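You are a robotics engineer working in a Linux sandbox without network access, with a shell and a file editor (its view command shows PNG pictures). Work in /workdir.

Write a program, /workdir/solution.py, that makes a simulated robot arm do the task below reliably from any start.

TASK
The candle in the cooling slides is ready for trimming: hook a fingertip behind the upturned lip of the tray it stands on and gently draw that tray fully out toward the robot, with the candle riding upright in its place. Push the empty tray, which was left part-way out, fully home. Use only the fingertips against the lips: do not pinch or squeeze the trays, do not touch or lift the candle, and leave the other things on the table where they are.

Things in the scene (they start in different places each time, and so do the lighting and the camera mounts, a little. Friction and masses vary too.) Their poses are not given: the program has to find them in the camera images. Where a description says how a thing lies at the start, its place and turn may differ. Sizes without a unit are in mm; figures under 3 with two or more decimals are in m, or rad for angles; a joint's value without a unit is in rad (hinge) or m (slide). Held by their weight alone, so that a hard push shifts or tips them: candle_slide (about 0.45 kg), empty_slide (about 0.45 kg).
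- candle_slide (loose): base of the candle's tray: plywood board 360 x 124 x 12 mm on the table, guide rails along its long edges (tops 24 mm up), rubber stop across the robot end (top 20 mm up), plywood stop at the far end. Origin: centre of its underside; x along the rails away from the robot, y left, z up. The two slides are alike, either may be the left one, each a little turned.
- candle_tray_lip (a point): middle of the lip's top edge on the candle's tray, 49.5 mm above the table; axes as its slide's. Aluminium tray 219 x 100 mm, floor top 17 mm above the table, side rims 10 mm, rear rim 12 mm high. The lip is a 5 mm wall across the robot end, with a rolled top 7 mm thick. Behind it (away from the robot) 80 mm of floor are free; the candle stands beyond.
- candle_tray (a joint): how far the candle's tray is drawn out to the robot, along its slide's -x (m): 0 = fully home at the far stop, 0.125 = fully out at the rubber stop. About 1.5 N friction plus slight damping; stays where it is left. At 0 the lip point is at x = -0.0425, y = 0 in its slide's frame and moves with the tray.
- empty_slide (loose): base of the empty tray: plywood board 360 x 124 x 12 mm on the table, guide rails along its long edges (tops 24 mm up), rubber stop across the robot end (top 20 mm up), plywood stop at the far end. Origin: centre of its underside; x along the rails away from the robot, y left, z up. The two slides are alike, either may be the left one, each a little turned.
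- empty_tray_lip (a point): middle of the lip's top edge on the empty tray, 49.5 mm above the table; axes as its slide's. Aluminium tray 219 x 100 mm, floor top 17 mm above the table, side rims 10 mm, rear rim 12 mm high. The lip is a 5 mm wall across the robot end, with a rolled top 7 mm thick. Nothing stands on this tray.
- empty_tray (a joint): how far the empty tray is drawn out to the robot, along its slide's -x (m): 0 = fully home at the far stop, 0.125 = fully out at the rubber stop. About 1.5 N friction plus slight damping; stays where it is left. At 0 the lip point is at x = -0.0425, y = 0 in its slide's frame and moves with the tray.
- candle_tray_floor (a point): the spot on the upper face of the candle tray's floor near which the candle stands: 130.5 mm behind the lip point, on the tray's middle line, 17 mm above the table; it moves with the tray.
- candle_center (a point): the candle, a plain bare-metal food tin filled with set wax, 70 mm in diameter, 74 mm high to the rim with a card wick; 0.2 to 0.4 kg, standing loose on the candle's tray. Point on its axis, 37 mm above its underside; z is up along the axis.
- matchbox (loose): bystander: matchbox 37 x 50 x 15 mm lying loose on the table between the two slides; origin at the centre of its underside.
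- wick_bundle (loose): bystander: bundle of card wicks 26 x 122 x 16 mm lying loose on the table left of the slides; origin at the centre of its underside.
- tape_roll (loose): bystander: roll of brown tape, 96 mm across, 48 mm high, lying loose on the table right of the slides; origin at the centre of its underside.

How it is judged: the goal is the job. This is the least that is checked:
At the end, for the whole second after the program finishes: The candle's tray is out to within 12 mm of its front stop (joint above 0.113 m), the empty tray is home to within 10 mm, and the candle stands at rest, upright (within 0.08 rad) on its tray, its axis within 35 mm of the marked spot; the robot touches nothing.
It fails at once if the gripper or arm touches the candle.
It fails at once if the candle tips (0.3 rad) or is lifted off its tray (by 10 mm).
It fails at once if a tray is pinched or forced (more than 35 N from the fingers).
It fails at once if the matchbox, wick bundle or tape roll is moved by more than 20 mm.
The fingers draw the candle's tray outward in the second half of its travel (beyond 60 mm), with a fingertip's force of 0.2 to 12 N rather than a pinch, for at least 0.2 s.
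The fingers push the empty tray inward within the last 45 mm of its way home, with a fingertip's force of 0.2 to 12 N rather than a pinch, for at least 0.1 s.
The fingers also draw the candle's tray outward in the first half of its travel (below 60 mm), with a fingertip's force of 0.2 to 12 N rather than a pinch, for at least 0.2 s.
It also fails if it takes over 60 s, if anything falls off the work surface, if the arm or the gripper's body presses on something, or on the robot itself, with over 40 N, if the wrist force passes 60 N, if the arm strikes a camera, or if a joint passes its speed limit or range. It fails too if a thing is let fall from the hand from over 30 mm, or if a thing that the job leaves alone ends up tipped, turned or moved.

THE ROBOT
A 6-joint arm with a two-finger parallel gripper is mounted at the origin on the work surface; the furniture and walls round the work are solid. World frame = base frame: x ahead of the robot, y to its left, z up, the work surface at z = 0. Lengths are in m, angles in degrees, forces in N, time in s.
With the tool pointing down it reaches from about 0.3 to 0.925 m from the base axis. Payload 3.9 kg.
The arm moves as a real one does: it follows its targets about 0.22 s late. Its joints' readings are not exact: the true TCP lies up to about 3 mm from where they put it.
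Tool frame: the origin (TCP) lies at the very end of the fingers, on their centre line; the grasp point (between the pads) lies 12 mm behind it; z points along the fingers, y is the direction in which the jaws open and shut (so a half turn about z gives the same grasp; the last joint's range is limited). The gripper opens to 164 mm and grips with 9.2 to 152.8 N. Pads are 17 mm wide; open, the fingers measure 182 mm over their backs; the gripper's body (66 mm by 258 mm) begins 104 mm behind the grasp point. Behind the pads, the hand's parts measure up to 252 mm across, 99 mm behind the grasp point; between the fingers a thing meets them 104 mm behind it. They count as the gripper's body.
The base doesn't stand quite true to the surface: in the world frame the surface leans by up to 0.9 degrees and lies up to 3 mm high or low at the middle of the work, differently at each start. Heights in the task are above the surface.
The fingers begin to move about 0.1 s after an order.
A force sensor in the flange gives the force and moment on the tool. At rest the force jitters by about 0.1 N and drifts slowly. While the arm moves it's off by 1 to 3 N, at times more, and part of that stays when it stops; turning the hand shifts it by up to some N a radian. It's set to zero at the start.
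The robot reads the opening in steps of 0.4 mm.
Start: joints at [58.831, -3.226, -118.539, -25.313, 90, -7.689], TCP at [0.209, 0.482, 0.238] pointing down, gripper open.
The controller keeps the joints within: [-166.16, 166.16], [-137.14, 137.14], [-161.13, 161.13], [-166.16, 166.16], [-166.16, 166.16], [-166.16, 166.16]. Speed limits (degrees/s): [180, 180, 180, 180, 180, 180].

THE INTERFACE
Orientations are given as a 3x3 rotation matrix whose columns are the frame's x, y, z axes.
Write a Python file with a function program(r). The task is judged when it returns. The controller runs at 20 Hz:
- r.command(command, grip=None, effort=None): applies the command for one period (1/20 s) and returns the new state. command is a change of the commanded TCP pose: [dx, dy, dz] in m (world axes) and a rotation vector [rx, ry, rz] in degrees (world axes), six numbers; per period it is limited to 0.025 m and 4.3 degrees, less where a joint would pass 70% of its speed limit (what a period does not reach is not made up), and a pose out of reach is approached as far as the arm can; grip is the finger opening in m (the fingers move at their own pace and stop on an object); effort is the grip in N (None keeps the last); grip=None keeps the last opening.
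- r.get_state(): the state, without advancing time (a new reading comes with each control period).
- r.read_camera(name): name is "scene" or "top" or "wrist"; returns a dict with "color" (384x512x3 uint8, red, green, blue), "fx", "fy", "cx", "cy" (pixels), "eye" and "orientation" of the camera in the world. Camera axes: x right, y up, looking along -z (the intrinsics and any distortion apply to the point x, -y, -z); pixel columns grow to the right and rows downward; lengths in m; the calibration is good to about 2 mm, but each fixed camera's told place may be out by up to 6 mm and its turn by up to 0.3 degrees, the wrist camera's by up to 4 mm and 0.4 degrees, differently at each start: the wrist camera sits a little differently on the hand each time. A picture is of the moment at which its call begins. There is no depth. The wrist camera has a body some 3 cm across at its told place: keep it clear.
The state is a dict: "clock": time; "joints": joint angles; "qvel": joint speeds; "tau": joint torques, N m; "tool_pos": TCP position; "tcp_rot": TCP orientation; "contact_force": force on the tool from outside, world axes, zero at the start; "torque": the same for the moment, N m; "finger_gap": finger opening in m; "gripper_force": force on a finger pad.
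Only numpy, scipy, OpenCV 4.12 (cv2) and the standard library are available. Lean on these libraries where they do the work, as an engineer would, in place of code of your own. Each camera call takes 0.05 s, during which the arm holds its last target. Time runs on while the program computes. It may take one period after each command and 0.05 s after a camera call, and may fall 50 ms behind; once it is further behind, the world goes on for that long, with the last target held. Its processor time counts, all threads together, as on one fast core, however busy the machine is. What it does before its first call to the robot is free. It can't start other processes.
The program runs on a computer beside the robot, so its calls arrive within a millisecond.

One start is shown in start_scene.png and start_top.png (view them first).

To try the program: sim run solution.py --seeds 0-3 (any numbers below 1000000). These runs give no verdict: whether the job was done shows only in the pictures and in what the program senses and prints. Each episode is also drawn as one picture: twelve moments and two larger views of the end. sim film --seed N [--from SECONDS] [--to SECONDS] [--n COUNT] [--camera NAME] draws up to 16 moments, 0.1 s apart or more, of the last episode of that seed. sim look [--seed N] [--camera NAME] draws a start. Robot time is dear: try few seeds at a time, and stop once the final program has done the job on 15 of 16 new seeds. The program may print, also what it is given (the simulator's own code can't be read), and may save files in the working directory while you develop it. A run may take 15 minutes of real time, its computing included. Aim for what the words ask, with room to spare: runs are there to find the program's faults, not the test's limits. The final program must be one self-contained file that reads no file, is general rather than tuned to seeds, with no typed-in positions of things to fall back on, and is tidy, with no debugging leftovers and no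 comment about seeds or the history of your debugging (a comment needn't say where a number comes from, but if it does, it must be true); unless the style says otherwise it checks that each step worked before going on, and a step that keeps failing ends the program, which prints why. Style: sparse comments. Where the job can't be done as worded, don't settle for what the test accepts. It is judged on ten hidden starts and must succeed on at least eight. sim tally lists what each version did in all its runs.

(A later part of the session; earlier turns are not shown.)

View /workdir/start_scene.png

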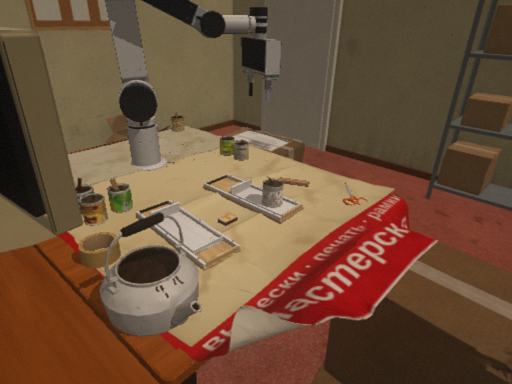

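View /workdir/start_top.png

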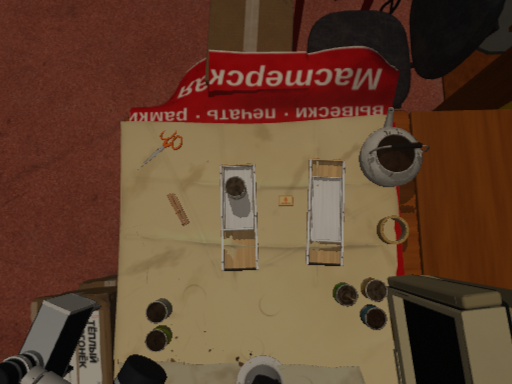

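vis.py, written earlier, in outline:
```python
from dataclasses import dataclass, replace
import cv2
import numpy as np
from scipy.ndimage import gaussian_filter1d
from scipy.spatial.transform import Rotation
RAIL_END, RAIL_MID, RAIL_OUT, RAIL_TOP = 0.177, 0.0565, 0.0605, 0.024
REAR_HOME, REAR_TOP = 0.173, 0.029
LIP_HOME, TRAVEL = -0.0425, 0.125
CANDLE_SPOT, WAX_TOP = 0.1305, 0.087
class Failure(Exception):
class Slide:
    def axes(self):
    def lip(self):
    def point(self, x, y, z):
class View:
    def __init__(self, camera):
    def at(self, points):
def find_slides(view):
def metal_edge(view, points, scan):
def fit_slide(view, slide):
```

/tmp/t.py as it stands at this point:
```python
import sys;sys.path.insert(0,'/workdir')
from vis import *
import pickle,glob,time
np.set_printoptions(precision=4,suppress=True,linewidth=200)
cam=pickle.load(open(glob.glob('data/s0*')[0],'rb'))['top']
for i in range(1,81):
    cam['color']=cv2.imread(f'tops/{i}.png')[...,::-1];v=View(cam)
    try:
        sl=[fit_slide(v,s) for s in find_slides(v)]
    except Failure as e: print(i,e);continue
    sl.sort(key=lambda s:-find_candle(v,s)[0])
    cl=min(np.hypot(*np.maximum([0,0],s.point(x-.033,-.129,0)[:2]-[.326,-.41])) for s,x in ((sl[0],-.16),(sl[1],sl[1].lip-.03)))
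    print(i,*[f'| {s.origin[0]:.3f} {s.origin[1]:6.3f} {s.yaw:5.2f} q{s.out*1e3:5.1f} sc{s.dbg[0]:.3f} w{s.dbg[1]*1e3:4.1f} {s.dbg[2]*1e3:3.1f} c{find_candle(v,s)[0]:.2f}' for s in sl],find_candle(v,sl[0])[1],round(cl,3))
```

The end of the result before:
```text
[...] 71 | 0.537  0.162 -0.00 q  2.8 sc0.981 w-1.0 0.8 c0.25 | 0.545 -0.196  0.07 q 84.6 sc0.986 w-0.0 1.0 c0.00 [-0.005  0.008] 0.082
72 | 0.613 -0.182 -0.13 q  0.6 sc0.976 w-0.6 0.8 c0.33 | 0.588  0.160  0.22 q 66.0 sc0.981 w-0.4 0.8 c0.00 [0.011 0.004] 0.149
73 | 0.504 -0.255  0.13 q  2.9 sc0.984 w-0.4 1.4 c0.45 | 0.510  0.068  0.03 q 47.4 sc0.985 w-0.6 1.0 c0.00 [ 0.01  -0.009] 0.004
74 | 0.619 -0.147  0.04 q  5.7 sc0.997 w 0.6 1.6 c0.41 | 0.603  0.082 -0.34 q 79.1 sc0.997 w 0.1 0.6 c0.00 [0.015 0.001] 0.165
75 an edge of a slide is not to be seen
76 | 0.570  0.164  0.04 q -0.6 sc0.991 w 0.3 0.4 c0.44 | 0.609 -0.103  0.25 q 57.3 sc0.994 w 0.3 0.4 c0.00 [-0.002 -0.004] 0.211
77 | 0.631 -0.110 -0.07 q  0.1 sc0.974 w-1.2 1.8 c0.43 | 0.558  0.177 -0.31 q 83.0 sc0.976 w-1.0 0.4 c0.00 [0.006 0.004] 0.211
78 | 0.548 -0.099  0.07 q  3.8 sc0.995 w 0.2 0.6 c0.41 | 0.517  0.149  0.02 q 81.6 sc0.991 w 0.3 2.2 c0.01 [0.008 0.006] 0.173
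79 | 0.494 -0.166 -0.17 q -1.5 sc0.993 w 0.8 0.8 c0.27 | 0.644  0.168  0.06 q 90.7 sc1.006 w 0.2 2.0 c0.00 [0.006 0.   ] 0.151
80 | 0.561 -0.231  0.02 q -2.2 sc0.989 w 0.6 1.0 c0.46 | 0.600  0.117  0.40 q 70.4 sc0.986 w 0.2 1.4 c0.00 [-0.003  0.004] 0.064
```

```bash
cd /workdir; cat > /tmp/t.py <<'E'
import sys;sys.path.insert(0,'/workdir')
from vis import *
import pickle,glob,time
cam=pickle.load(open(glob.glob('data/s0*')[0],'rb'))['top']
o=[]
for i in range(1,81):
    cam['color']=cv2.imread(f'tops/{i}.png')[...,::-1];v=View(cam)
    for s in find_slides(v):
        X,Y=np.meshgrid(np.arange(.22,-.22,-.002),np.arange(.08,-.08,-.002),indexing='ij')
        v2=View(cam);v2.metal=cam['color'][...,::-1].copy()
        a=v2.at(s.point(X,Y,.024));cv2.rectangle(a,(7,20),(73,200),(255,0,0));o.append(a)
cv2.imwrite('/tmp/a.png',np.vstack([np.hstack(o[i:i+20]) for i in range(0,160,20)]))
E
python3 /tmp/t.py
```

View /tmp/a.png

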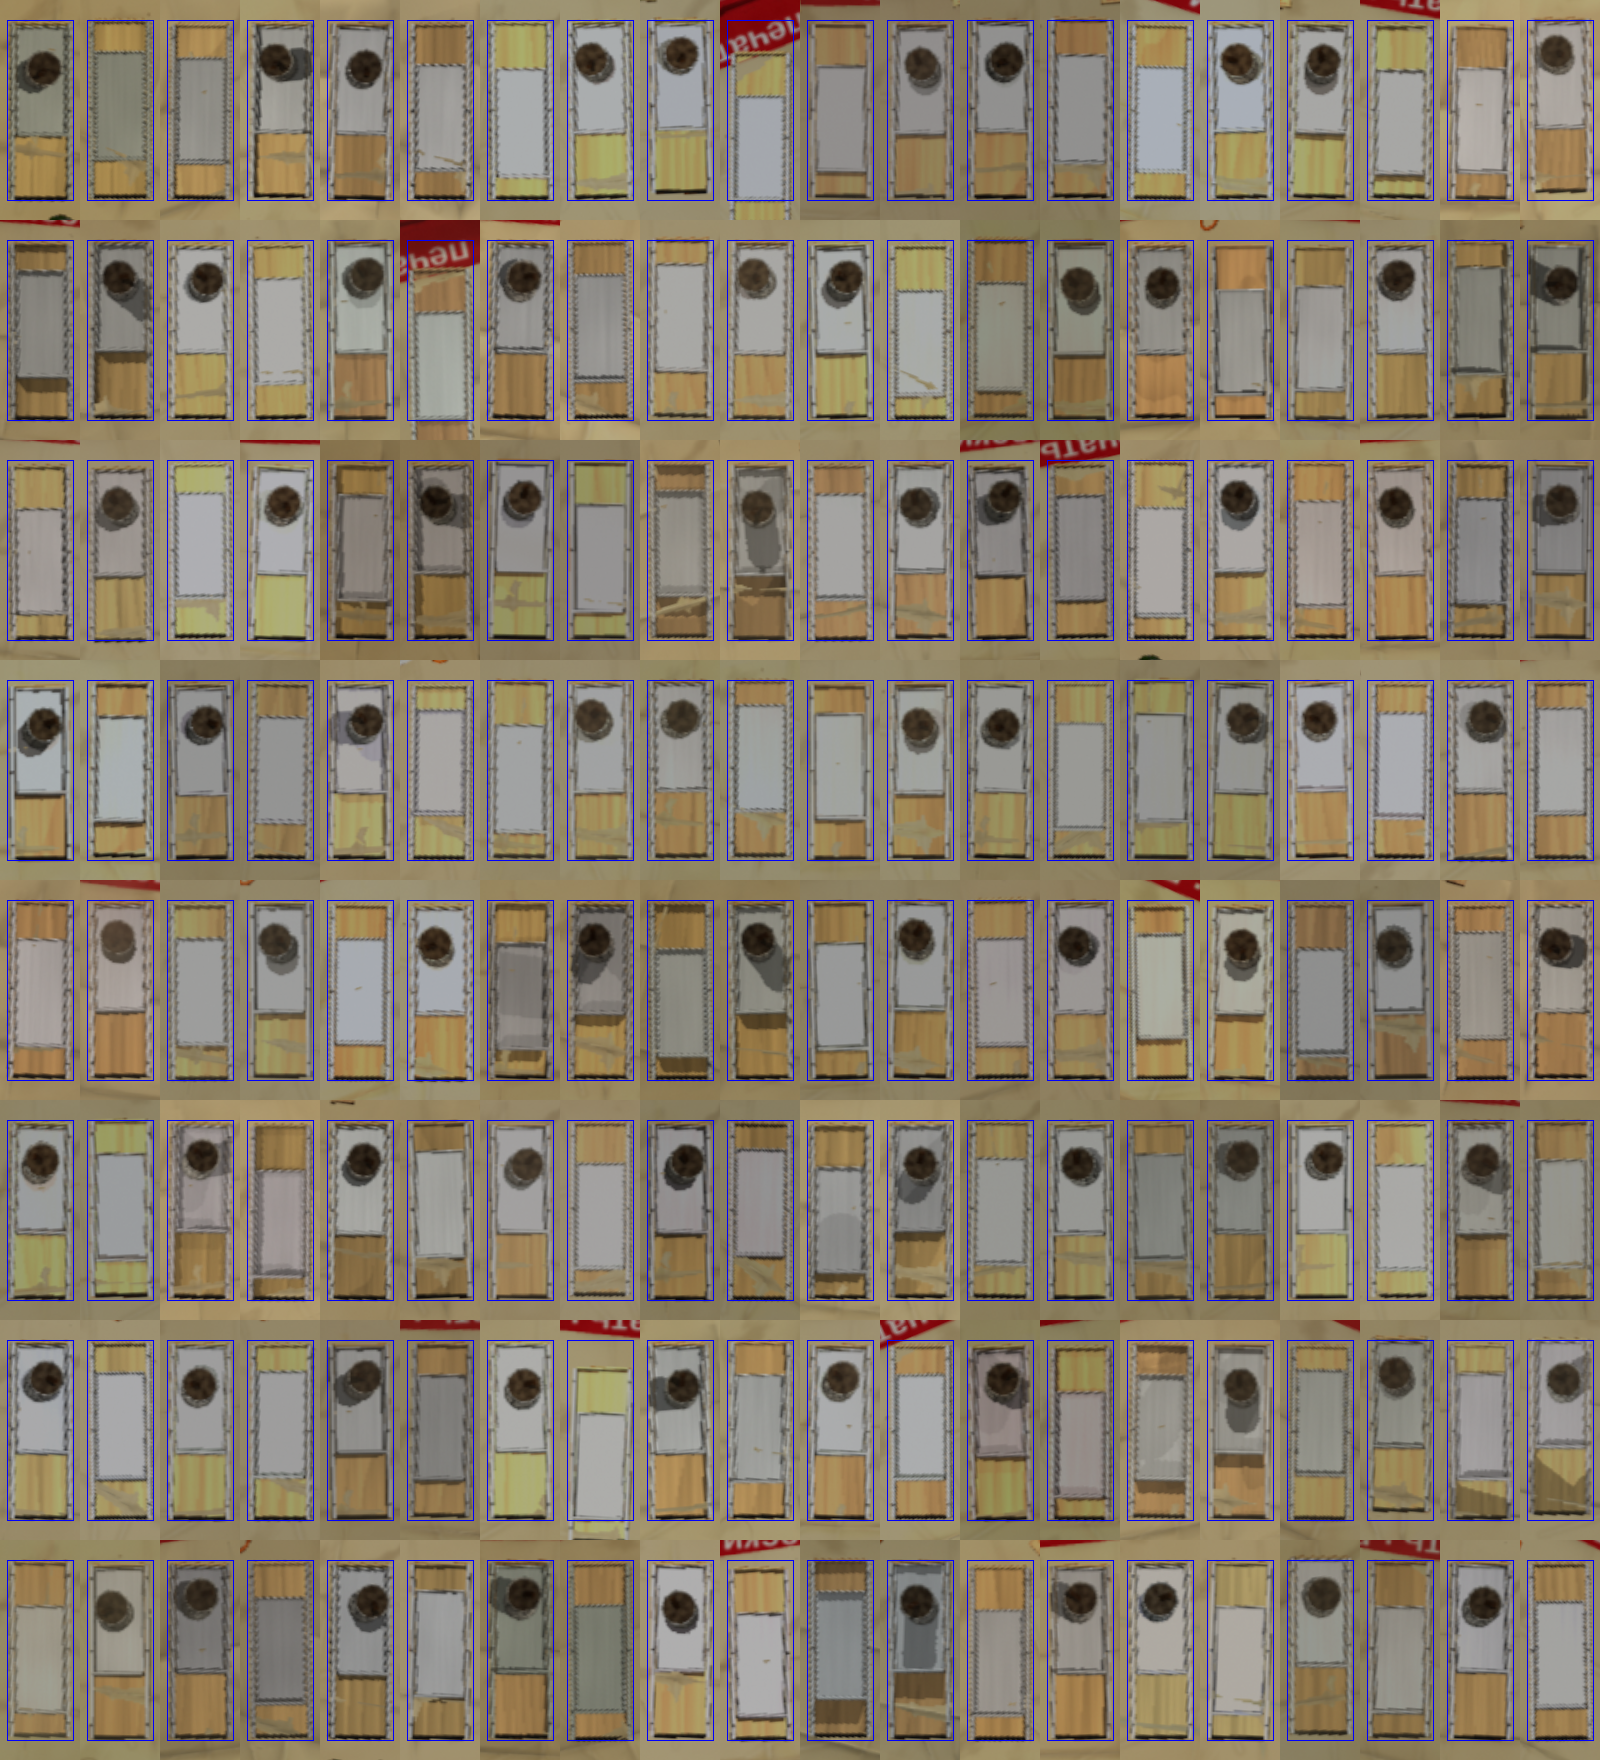

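```bash
cd /workdir; cat > solution.py <<'E'
"""Draws the candle's tray out and pushes the empty tray home, fingertips against the lips."""
from dataclasses import dataclass

import cv2
import numpy as np
from scipy.ndimage import gaussian_filter1d
from scipy.spatial.transform import Rotation

# Geometry in a slide's frame (m).
RAIL_END, RAIL_MID, RAIL_OUT, RAIL_TOP = 0.177, 0.0565, 0.0605, 0.024
SCREW_X = 0.150
RUBBER_X, RUBBER_TOP = -0.174, 0.020
REAR_HOME, REAR_TOP = 0.173, 0.029
LIP_HOME, TRAVEL = -0.0425, 0.125
CANDLE_SPOT, WAX_TOP = 0.1305, 0.087

DT = 0.05
LOOK_X, LOOK_Z, CLEAR_Z, HOOK_Z = -0.078, 0.29, 0.15, 0.034
TIP_TO_LIP = 0.012  # half a pad plus half the lip
RUN_UP = 0.022
FINGER_GAP = 0.003
AT_STOP = 0.004


class Failure(Exception):
    pass


@dataclass
class Slide:
    origin: np.ndarray
    yaw: float
    out: float = 0.0

    @property
    def axes(self):
        return Rotation.from_euler("z", self.yaw).as_matrix()

    @property
    def lip(self):
        return LIP_HOME - self.out

    def point(self, x, y, z):
        return np.stack(np.broadcast_arrays(x, y, z), -1) @ self.axes.T + self.origin


class View:
    """A picture, sampled at world points."""

    def __init__(self, camera):
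        self.camera = camera
        self.log_rgb = np.log(camera["color"].astype(np.float32) + 5)

    def sample(self, points):
        c = self.camera
        p = (points - c["eye"]) @ c["orientation"]
        u = c["cx"] - c["fx"] * p[..., 0] / p[..., 2]
        v = c["cy"] + c["fy"] * p[..., 1] / p[..., 2]
        return cv2.remap(self.log_rgb, u.astype(np.float32), v.astype(np.float32),
                         cv2.INTER_LINEAR, borderMode=cv2.BORDER_REPLICATE)

    def metal(self, points):
        """Blue over red: high on bare metal, low on wood, cloth and wax, in light or shade."""
        rgb = self.sample(points)
        return rgb[..., 2] - rgb[..., 0]

    def light(self, points):
        return self.sample(points).mean(axis=-1)


def smooth(profile, scan, sigma, order=0):
    return gaussian_filter1d(profile, sigma / (scan[1] - scan[0]), order=order, mode="nearest")


def falling_edge(profile, scan, what):
    profile = np.maximum(profile, profile.max() - 0.45)
    best = smooth(profile, scan, 0.0015, order=1).argmin()
    if np.ptp(profile) < 0.04 or best in (0, len(scan) - 1):
        raise Failure(f"cannot make out {what}")
    return scan[best]


def dark_mark(profile, scan, width, what):
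    """Where the profile is darkest against both of its sides."""
    profile = smooth(profile, scan, 0.001)
    sides = np.minimum(np.interp(scan - width, scan, profile), np.interp(scan + width, scan, profile))
    depth = sides - profile
    if depth.max() < 0.03:
        raise Failure(f"cannot make out {what}")
    return np.average(scan, weights=np.maximum(depth - 0.7 * depth.max(), 0)
                      * (abs(scan - scan[depth.argmax()]) < width))


def match_outlines(view):
    """The two best matches of a slide's metal outline on the table."""
    step = 0.003
    gx, gy = np.mgrid[0.1:1.15:step, -0.55:0.55:step]
    metal = view.metal(np.dstack([gx, gy, np.full_like(gx, RAIL_TOP)]))
    metal = np.clip(metal - np.median(metal), 0, 0.3)
    a, b = np.mgrid[-72:73, -72:73] * step
    yaws = np.radians(np.arange(-50, 51, 2))
    scores = []
    for yaw in yaws:
        x = abs(a * np.cos(yaw) + b * np.sin(yaw))
        y = abs(b * np.cos(yaw) - a * np.sin(yaw))
        rails = (x < RAIL_END) & (abs(y - RAIL_MID) < 0.004)
        tray = (x < 0.035) & (y < 0.05)
        around = ((x < 0.2) & (abs(y - 0.07) < 0.006)) | ((abs(x - 0.192) < 0.008) & (y < 0.07))
        kernel = rails / rails.sum() + 0.3 * tray / tray.sum() - 1.3 * around / around.sum()
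        scores.append(cv2.filter2D(metal, -1, kernel.astype(np.float32), borderType=cv2.BORDER_CONSTANT))
    scores = np.array(scores)
    scores[:, (gx < 0.3) | (np.hypot(gx, gy) > 0.95)] = -1
    slides = []
    for _ in range(2):
        k, i, j = np.unravel_index(scores.argmax(), scores.shape)
        if scores[k, i, j] < 0.15:
            raise Failure("cannot make out two slides")
        slides.append(Slide(np.array([gx[i, j], gy[i, j], 0.0]), yaws[k]))
        across = (np.dstack([gx, gy]) - slides[-1].origin[:2]) @ slides[-1].axes[:2, 1]
        scores[:, abs(across) < 0.11] = -1
    return slides


def align_to_rails(view, slide):
    stations = np.array([-0.11, -0.04, 0.04, 0.11])
    along = np.linspace(-0.035, 0.035, 24)[:, None]
    for reach in (0.018, 0.007):
        scan = np.arange(-reach, reach, 0.0002)
        left, right = np.array([
            [falling_edge(view.metal(slide.point(x + along, side * (RAIL_OUT + scan), RAIL_TOP)).mean(axis=0),
                          scan, "a rail") for x in stations] for side in (1, -1)])
        turn, shift = np.polyfit(stations, (left - right) / 2, 1)
        slide = Slide(slide.point(0, shift, 0), slide.yaw + turn)
    return slide


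def align_to_rubber(view, slide):
    scan = np.arange(-0.09, 0.09, 0.0005)
    across = np.linspace(-0.045, 0.045, 31)[:, None]
    profile = np.median(view.light(slide.point(RUBBER_X + scan, across, RUBBER_TOP)), axis=0)
    return Slide(slide.point(dark_mark(profile, scan, 0.009, "a rubber stop"), 0, 0), slide.yaw)


def align_to_screws(view, slide):
    """Fixes the slide's place along its rails and, from the screws' spacing, its height."""
    scan = np.arange(-0.024, 0.024, 0.0002)
    rails = np.add.outer([-RAIL_MID, RAIL_MID], [-0.0007, 0, 0.0007]).reshape(-1, 1)
    near, far = (x + dark_mark(view.light(slide.point(x + scan, rails, RAIL_TOP)).mean(axis=0),
                               scan, 0.005, "the rail screws") for x in (-SCREW_X, SCREW_X))
    scale = (far - near) / (2 * SCREW_X)
    if abs(scale - 1) > 0.03:
        raise Failure("the rail screws do not fit a slide")
    eye = view.camera["eye"]
    middle = eye + (slide.point((near + far) / 2, 0, RAIL_TOP) - eye) / scale
    return Slide(middle - [0, 0, RAIL_TOP], slide.yaw)


def measure_tray(view, slide):
    scan = np.arange(REAR_HOME - TRAVEL - 0.012, REAR_HOME + 0.012, 0.0002)
    across = np.linspace(-0.046, 0.046, 47)[:, None]
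    profile = np.percentile(view.metal(slide.point(scan, across, REAR_TOP)), 85, axis=0)
    return Slide(slide.origin, slide.yaw, REAR_HOME - falling_edge(profile, scan, "a tray's rear rim"))


def find_candle(view, slide):
    """The wax disc's offset from the marked spot, or None if the tray is empty."""
    step = 0.001
    dx, dy = np.mgrid[-0.075:0.075:step, -0.06:0.06:step]
    metal = view.metal(slide.point(slide.lip + CANDLE_SPOT + dx, dy, WAX_TOP))
    radius = np.hypot(*np.mgrid[-36:37, -36:37]) * step
    disc, ring = radius < 0.03, abs(radius - 0.034) < 0.002
    score = cv2.filter2D(metal, -1, (ring / ring.sum() - disc / disc.sum()).astype(np.float32))
    score[(abs(dx) > 0.036) | (abs(dy) > 0.023)] = -1
    best = np.unravel_index(score.argmax(), score.shape)
    print('  cs',score[best]) #DBG
    return np.array([dx[best], dy[best]]) if score[best] > 0.07 else None


def survey(view):
    """The candle's slide and the empty one, from above."""
    slides = [measure_tray(view, align_to_rubber(view, align_to_rails(view, s))) for s in match_outlines(view)]
    loaded = [find_candle(view, s) is not None for s in slides]
    if sum(loaded) != 1:
        raise Failure("cannot tell which tray holds the candle")
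    return slides if loaded[0] else slides[::-1]


class Arm:
    def __init__(self, r):
        self.r = r
        self.state = r.get_state()
        self.target = np.array(self.state["tool_pos"])
        self.rotation = Rotation.from_matrix(self.state["tcp_rot"])

    @property
    def position(self):
        return self.state["tool_pos"]

    @property
    def force(self):
        return self.state["contact_force"]

    def step(self, shift=(0, 0, 0), turn=(0, 0, 0)):
        self.state = self.r.command([*shift, *turn], grip=FINGER_GAP, effort=10)
        self.target = self.target + shift
        LOG.append((self.state,self.target)) #DBG

    def move(self, goal, yaw=None, speed=0.3, settle=0.003):
        """A straight, smooth move with the tool down; backs off if it meets something."""
        rotation = self.rotation if yaw is None else Rotation.from_euler("xz", [np.pi, yaw])
        shift = goal - self.target
        turn = (rotation * self.rotation.inv()).as_rotvec(degrees=True)
        duration = max(np.linalg.norm(shift) / speed, np.linalg.norm(turn) / 45, 0.3)
        shares = np.diff(1 - np.cos(np.linspace(0, np.pi, int(duration / DT) + 2))) / 2
        rest, start = self.force, self.position
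        for k, share in enumerate(np.r_[shares, np.zeros(40)]):
            self.step(shift * share, turn * share)
            if np.linalg.norm(self.force - rest) > 14:
                back = start - self.position
                self.step(self.position - self.target + 0.005 * back / max(np.linalg.norm(back), 0.005))
                raise Failure(f"the hand met something at {np.round(self.position, 3)}")
            if k >= len(shares) and np.linalg.norm(self.position - goal) < settle:
                self.rotation = rotation
                return
        raise Failure(f"the arm did not reach {np.round(goal, 3)}")

    def wait(self, seconds):
        for _ in range(round(seconds / DT)):
            self.step()


def inspect(arm, slide):
    """Measures the slide and its tray with the wrist camera."""
    for dx, dz in ((0, 0), (-0.01, 0.03), (0.005, -0.015)):
        arm.move(slide.point(LOOK_X + dx, 0, LOOK_Z + dz), slide.yaw)
        arm.wait(0.2)
        view = View(arm.r.read_camera("wrist"))
        VIEWS.append((view.camera,slide)) #DBG
        try:
            found = align_to_screws(view, align_to_rails(view, slide))
            print('  ',round(arm.state['clock'],1),measure_tray(view,found)) #DBG
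            return measure_tray(view, found), view
        except Failure as trouble:
            last = trouble
            print('  ',trouble) #DBG
    raise last


def stroke(arm, slide, way, distance):
    """Moves the tray by its lip, way = +1 toward home or -1 toward the robot, up to its stop."""
    aside = float(np.clip(-slide.point(slide.lip, 0, 0)[1] / 0.25, -1, 1))
    x, y, yaw = slide.lip - way * (TIP_TO_LIP + RUN_UP), 0.018 * aside, slide.yaw + 0.15 * aside
    ahead = way * slide.axes[:, 0]
    arm.move(slide.point(x, y, CLEAR_Z), yaw, settle=0.01)
    arm.move(slide.point(x, y, HOOK_Z), speed=0.1, settle=0.002)
    arm.wait(0.3)
    t0=len(LOG) #DBG
    start = arm.target
    while (arm.target - start) @ ahead < RUN_UP + distance + 0.005:
        d=(arm.target - start) @ ahead
        arm.step(ahead * (0.03 if RUN_UP+.012<d<RUN_UP+distance-.015 else 0.012) * DT)
    arm.wait(0.5)
    arm.move(arm.target - 0.008 * ahead, speed=0.03)
    STROKES.append((t0,len(LOG),start,ahead,distance)) #DBG
    arm.move(arm.target + [0, 0, CLEAR_Z - HOOK_Z], speed=0.15, settle=0.02)


def program(r):
    arm = Arm(r)
    top=r.read_camera("top")
    candle, empty = survey(View(top))
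    print(candle,empty)
    try:
        for s,way in ((candle,-1),(empty,1)):
            s,v=inspect(arm,s); print(find_candle(v,s))
            stroke(arm,s,way,s.out if way>0 else TRAVEL-s.out)
            s,v=inspect(arm,s); print(find_candle(v,s))
    finally:
        import pickle
        pickle.dump((top,[(c,(s.origin,s.yaw)) for c,s in VIEWS],LOG,STROKES),open(f'data/r_{int(top["color"].sum())}.pkl','wb'))
LOG=[];VIEWS=[];STROKES=[]
E
cat > /tmp/t.py <<'E'
import sys;sys.path.insert(0,'/workdir')
from solution import *
import solution;solution.print=lambda *a:None
import pickle,glob,time
cam=pickle.load(open(glob.glob('data/s0*')[0],'rb'))['top']
o=[]
for i in range(1,81):
    cam['color']=cv2.imread(f'tops/{i}.png')[...,::-1];v=View(cam)
    try: sl=survey(v)
    except Failure as e: print(i,e); sl=match_outlines(v)
    for s in sl:
        X,Y=np.meshgrid(np.arange(.22,-.22,-.002),np.arange(.08,-.08,-.002),indexing='ij')
        a=np.clip(np.exp(v.sample(s.point(X,Y,.024))[...,::-1])-5,0,255).astype(np.uint8).copy();cv2.rectangle(a,(7,20),(73,200),(255,0,0))
        k=int((.22-REAR_HOME+s.out)/.002);a[k,:12]=a[k,-12:]=(0,0,255);o.append(a)
cv2.imwrite('/tmp/a.png',np.vstack([np.hstack(o[i:i+20]) for i in range(0,160,20)]))
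E
python3 /tmp/t.py
```

View /tmp/a.png

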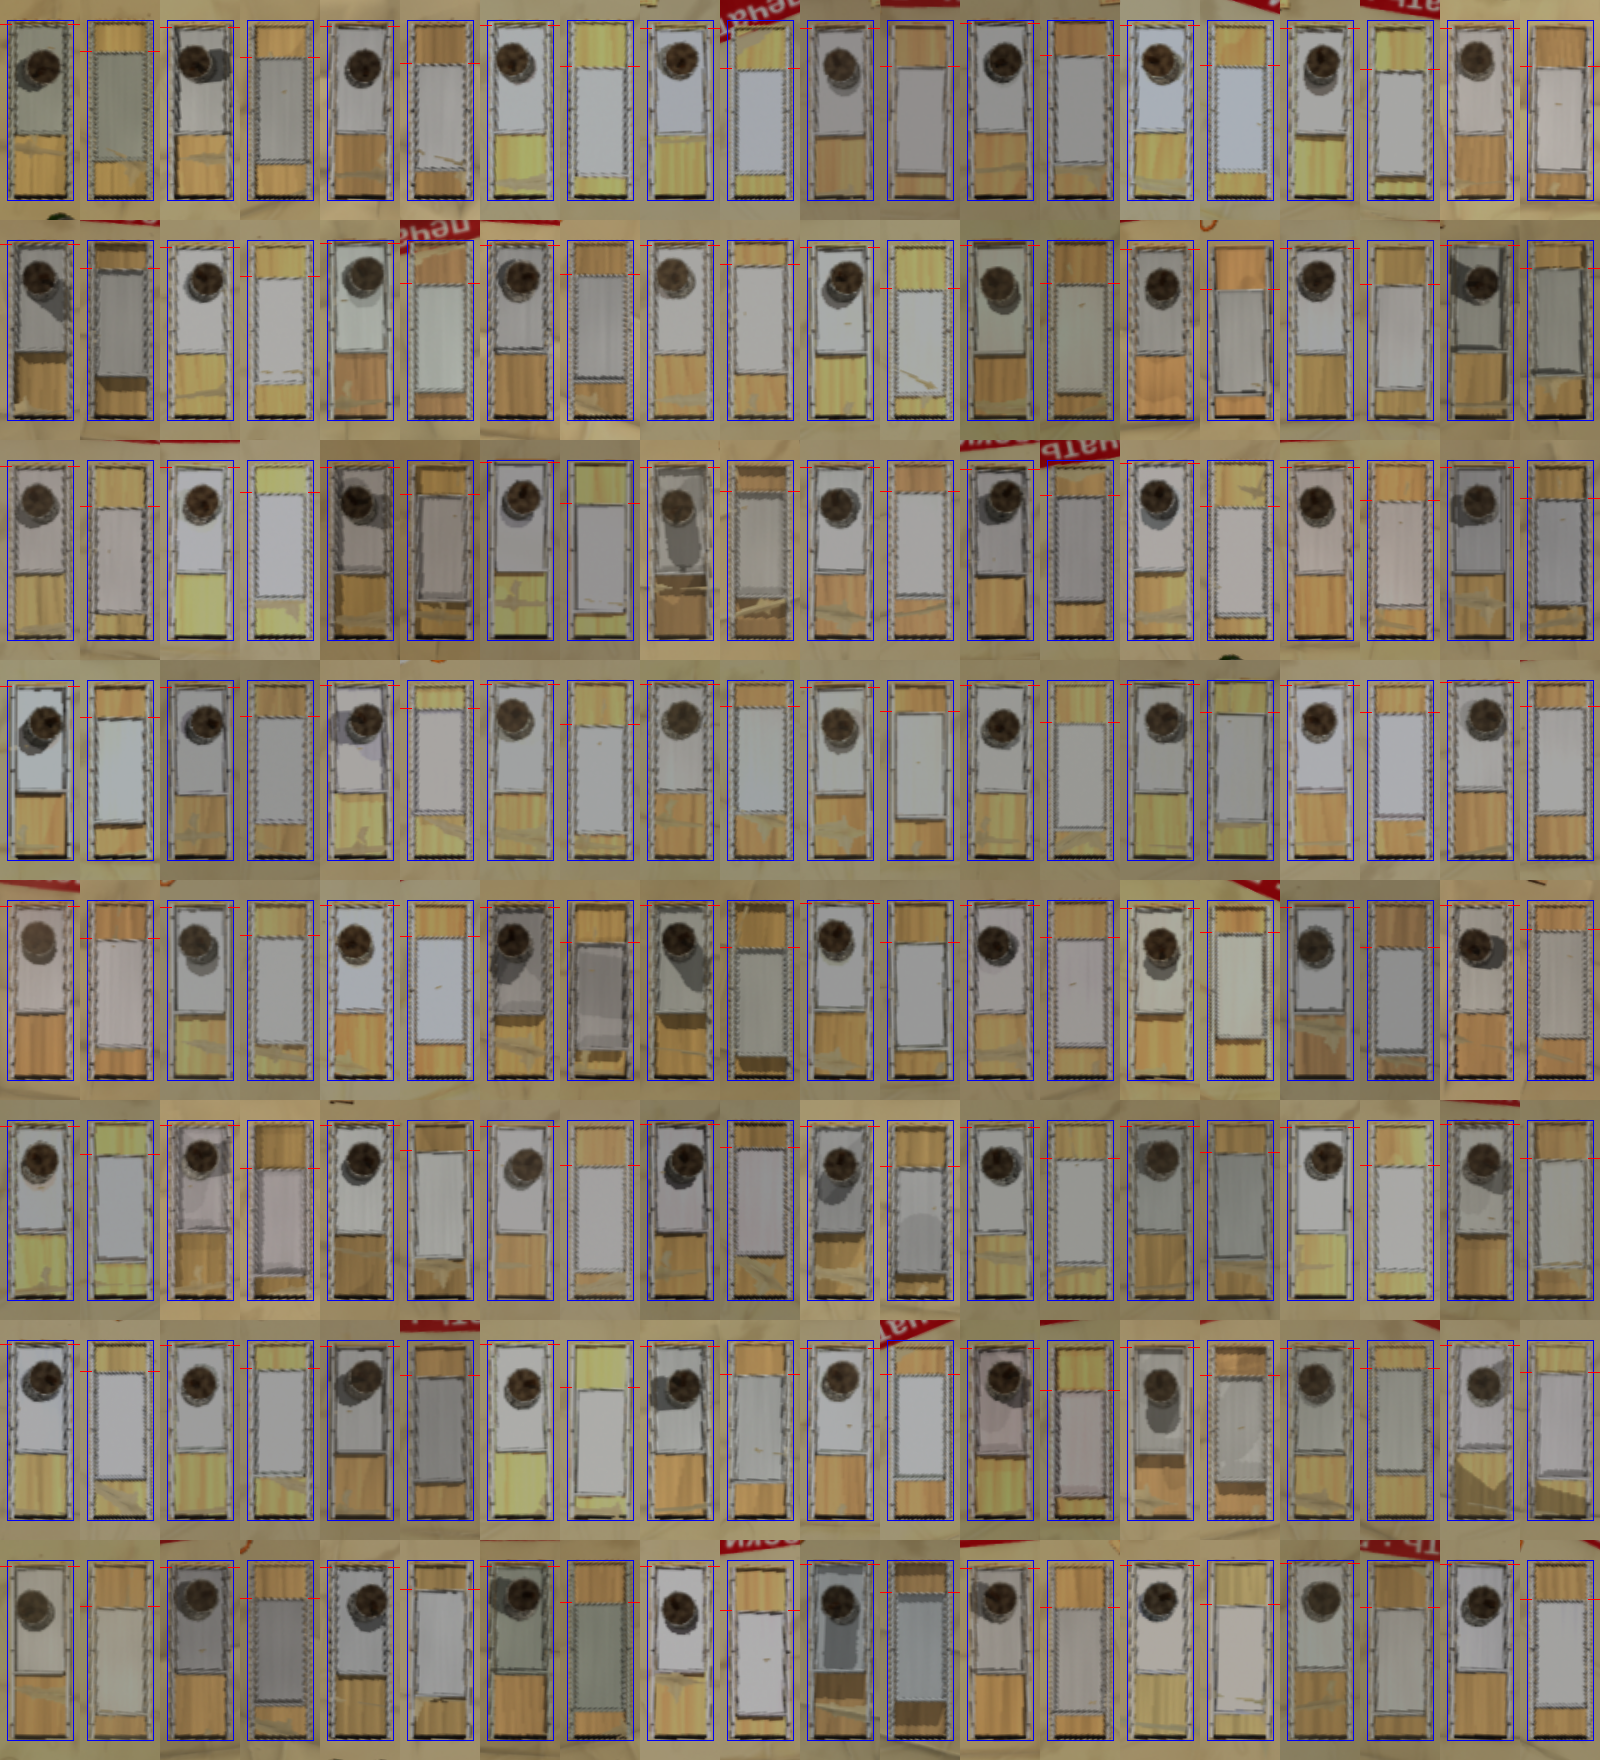

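```bash
cd /workdir; sim run solution.py --seeds 4-5
cat > /tmp/p.py <<'E'
import pickle,glob,cv2,numpy as np,os,sys
fs=sorted(glob.glob('data/r_*'),key=os.path.getmtime)[-int(sys.argv[1]):]
rows=[]
for f in fs:
    top,V,L,S=pickle.load(open(f,'rb'))
    row=[]
    for t0,t1,start,ahead,dist in S[:2]:
        im=np.full((330,900,3),255,np.uint8)
        F=np.array([-s['contact_force']@ahead for s,t in L[t0-6:t1]]);F-=F[:6].mean()
        d=np.array([(s['tool_pos']-start)@ahead for s,t in L[t0-6:t1]]);c=np.array([(t-start)@ahead for s,t in L[t0-6:t1]])
        for k in range(-2,9): cv2.line(im,(0,270-30*k),(900,270-30*k),(0,0,0) if k==0 else (220,220,220));cv2.putText(im,str(k),(0,270-30*k),0,.4,(0,0,0))
        x=np.arange(len(F))*4+15
        for y,col in ((270-30*F,(0,0,255)),(270-d*1500,(255,0,0)),(270-(c-d)*10000,(0,160,0))): cv2.polylines(im,[np.c_[x,y].astype(np.int32)],False,col)
        for m in (.022,.022+dist):
            k=np.argmax(d>=m);cv2.line(im,(x[k],0),(x[k],330),(150,150,150))
        row.append(im)
    if len(row)==2: rows.append(np.hstack(row))
cv2.imwrite('/tmp/a.png',np.vstack(rows))
E
python3 /tmp/p.py 2
```

View /tmp/a.png

```text
seed 4: stopped at 31.72 s: the program stopped with an error, or used up its computing time (31.72 s, 0.38 s of it while the program computed)
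  peaks (forces smoothed over 0.04 s; joint_speed as a share of its limit): {'wrist_N': 3.5, 'joint_speed': 0.36}
  printed:
    Traceback (most recent call last):
      File "/workdir/solution.py", line 277, in program
        s,v=inspect(arm,s); print(find_candle(v,s))
            ~~~~~~~^^^^^^^
      File "/workdir/solution.py", line 246, in inspect
        raise last
      File "/workdir/solution.py", line 240, in inspect
        found = align_to_screws(view, align_to_rails(view, slide))
                                      ~~~~~~~~~~~~~~^^^^^^^^^^^^^
      File "/workdir/solution.py", line 130, in align_to_rails
        [falling_edge(view.metal(slide.point(x + along, side * (RAIL_OUT + scan), RAIL_TOP)).mean(axis=0),
         ~~~~~~~~~~~~^^^^^^^^^^^^^^^^^^^^^^^^^^^^^^^^^^^^^^^^^^^^^^^^^^^^^^^^^^^^^^^^^^^^^^^^^^^^^^^^^^^^^
      File "/workdir/solution.py", line 79, in falling_edge
        raise Failure(f"cannot make out {what}")
    program.Failure: cannot make out a rail
      cs 0.000770725
      cs 0.49453336
    Slide(origin=array([0.59191099, 0.14779475, 0.        ]), yaw=np.float64(-0.1324365591376486), out=np.float64(0.0022000000000008124)) Slide(origin=array([ 0.55689541, -0.2716024 ,  0.        ]), yaw=np.float64(0.1297723255610063), out=np.float64(0.0862000000000003))
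       2.6 Slide(origin=array([ 0.59930042,  0.14376073, -0.00141051]), yaw=np.float64(-0.12480882191137127), out=np.float64(0.002600000000000824))
      cs 0.27561244
    [0.005 0.007]
       15.8 Slide(origin=array([ 5.93509718e-01,  1.43848837e-01, -3.94234527e-04]), yaw=np.float64(-0.1265606467288895), out=np.float64(0.12320000000000009))
      cs 0.24179578
    [0.005 0.006]
       17.8 Slide(origin=array([ 5.64670501e-01, -2.77760632e-01,  5.11417089e-04]), yaw=np.float64(0.13546575621794055), out=np.float64(0.08820000000000029))
      cs -7.914318e-06
    None
       cannot make out a rail
       cannot make out the rail screws
       cannot make out a rail
seed 5: stopped at 16.08 s: the program stopped with an error, or used up its computing time (16.08 s, 0.38 s of it while the program computed)
  peaks (forces smoothed over 0.04 s; joint_speed as a share of its limit): {'wrist_N': 3.3, 'joint_speed': 0.41}
  printed:
    Traceback (most recent call last):
      File "/workdir/solution.py", line 276, in program
        stroke(arm,s,way,s.out if way>0 else TRAVEL-s.out)
        ~~~~~~^^^^^^^^^^^^^^^^^^^^^^^^^^^^^^^^^^^^^^^^^^^^
      File "/workdir/solution.py", line 263, in stroke
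        arm.move(arm.target - 0.008 * ahead, speed=0.03)
        ~~~~~~~~^^^^^^^^^^^^^^^^^^^^^^^^^^^^^^^^^^^^^^^^
      File "/workdir/solution.py", line 225, in move
        raise Failure(f"the arm did not reach {np.round(goal, 3)}")
    program.Failure: the arm did not reach [ 0.343 -0.091  0.031]
      cs 0.55288225
      cs 0.000629348
    Slide(origin=array([ 0.48974049, -0.10225461,  0.        ]), yaw=np.float64(-0.06714893650313086), out=np.float64(0.004600000000000826)) Slide(origin=array([0.69868212, 0.10876087, 0.        ]), yaw=np.float64(-0.3872206106212342), out=np.float64(0.08320000000000033))
       3.0 Slide(origin=array([ 0.49460363, -0.10882755, -0.00345648]), yaw=np.float64(-0.0675139000067805), out=np.float64(0.0036000000000008248))
      cs 0.36223212
    [0.015 0.002]
seed 4 drawn, picture: /workdir/pics/film_4_4.png
seed 5 drawn, picture: /workdir/pics/film_4_5.png
2 run
```

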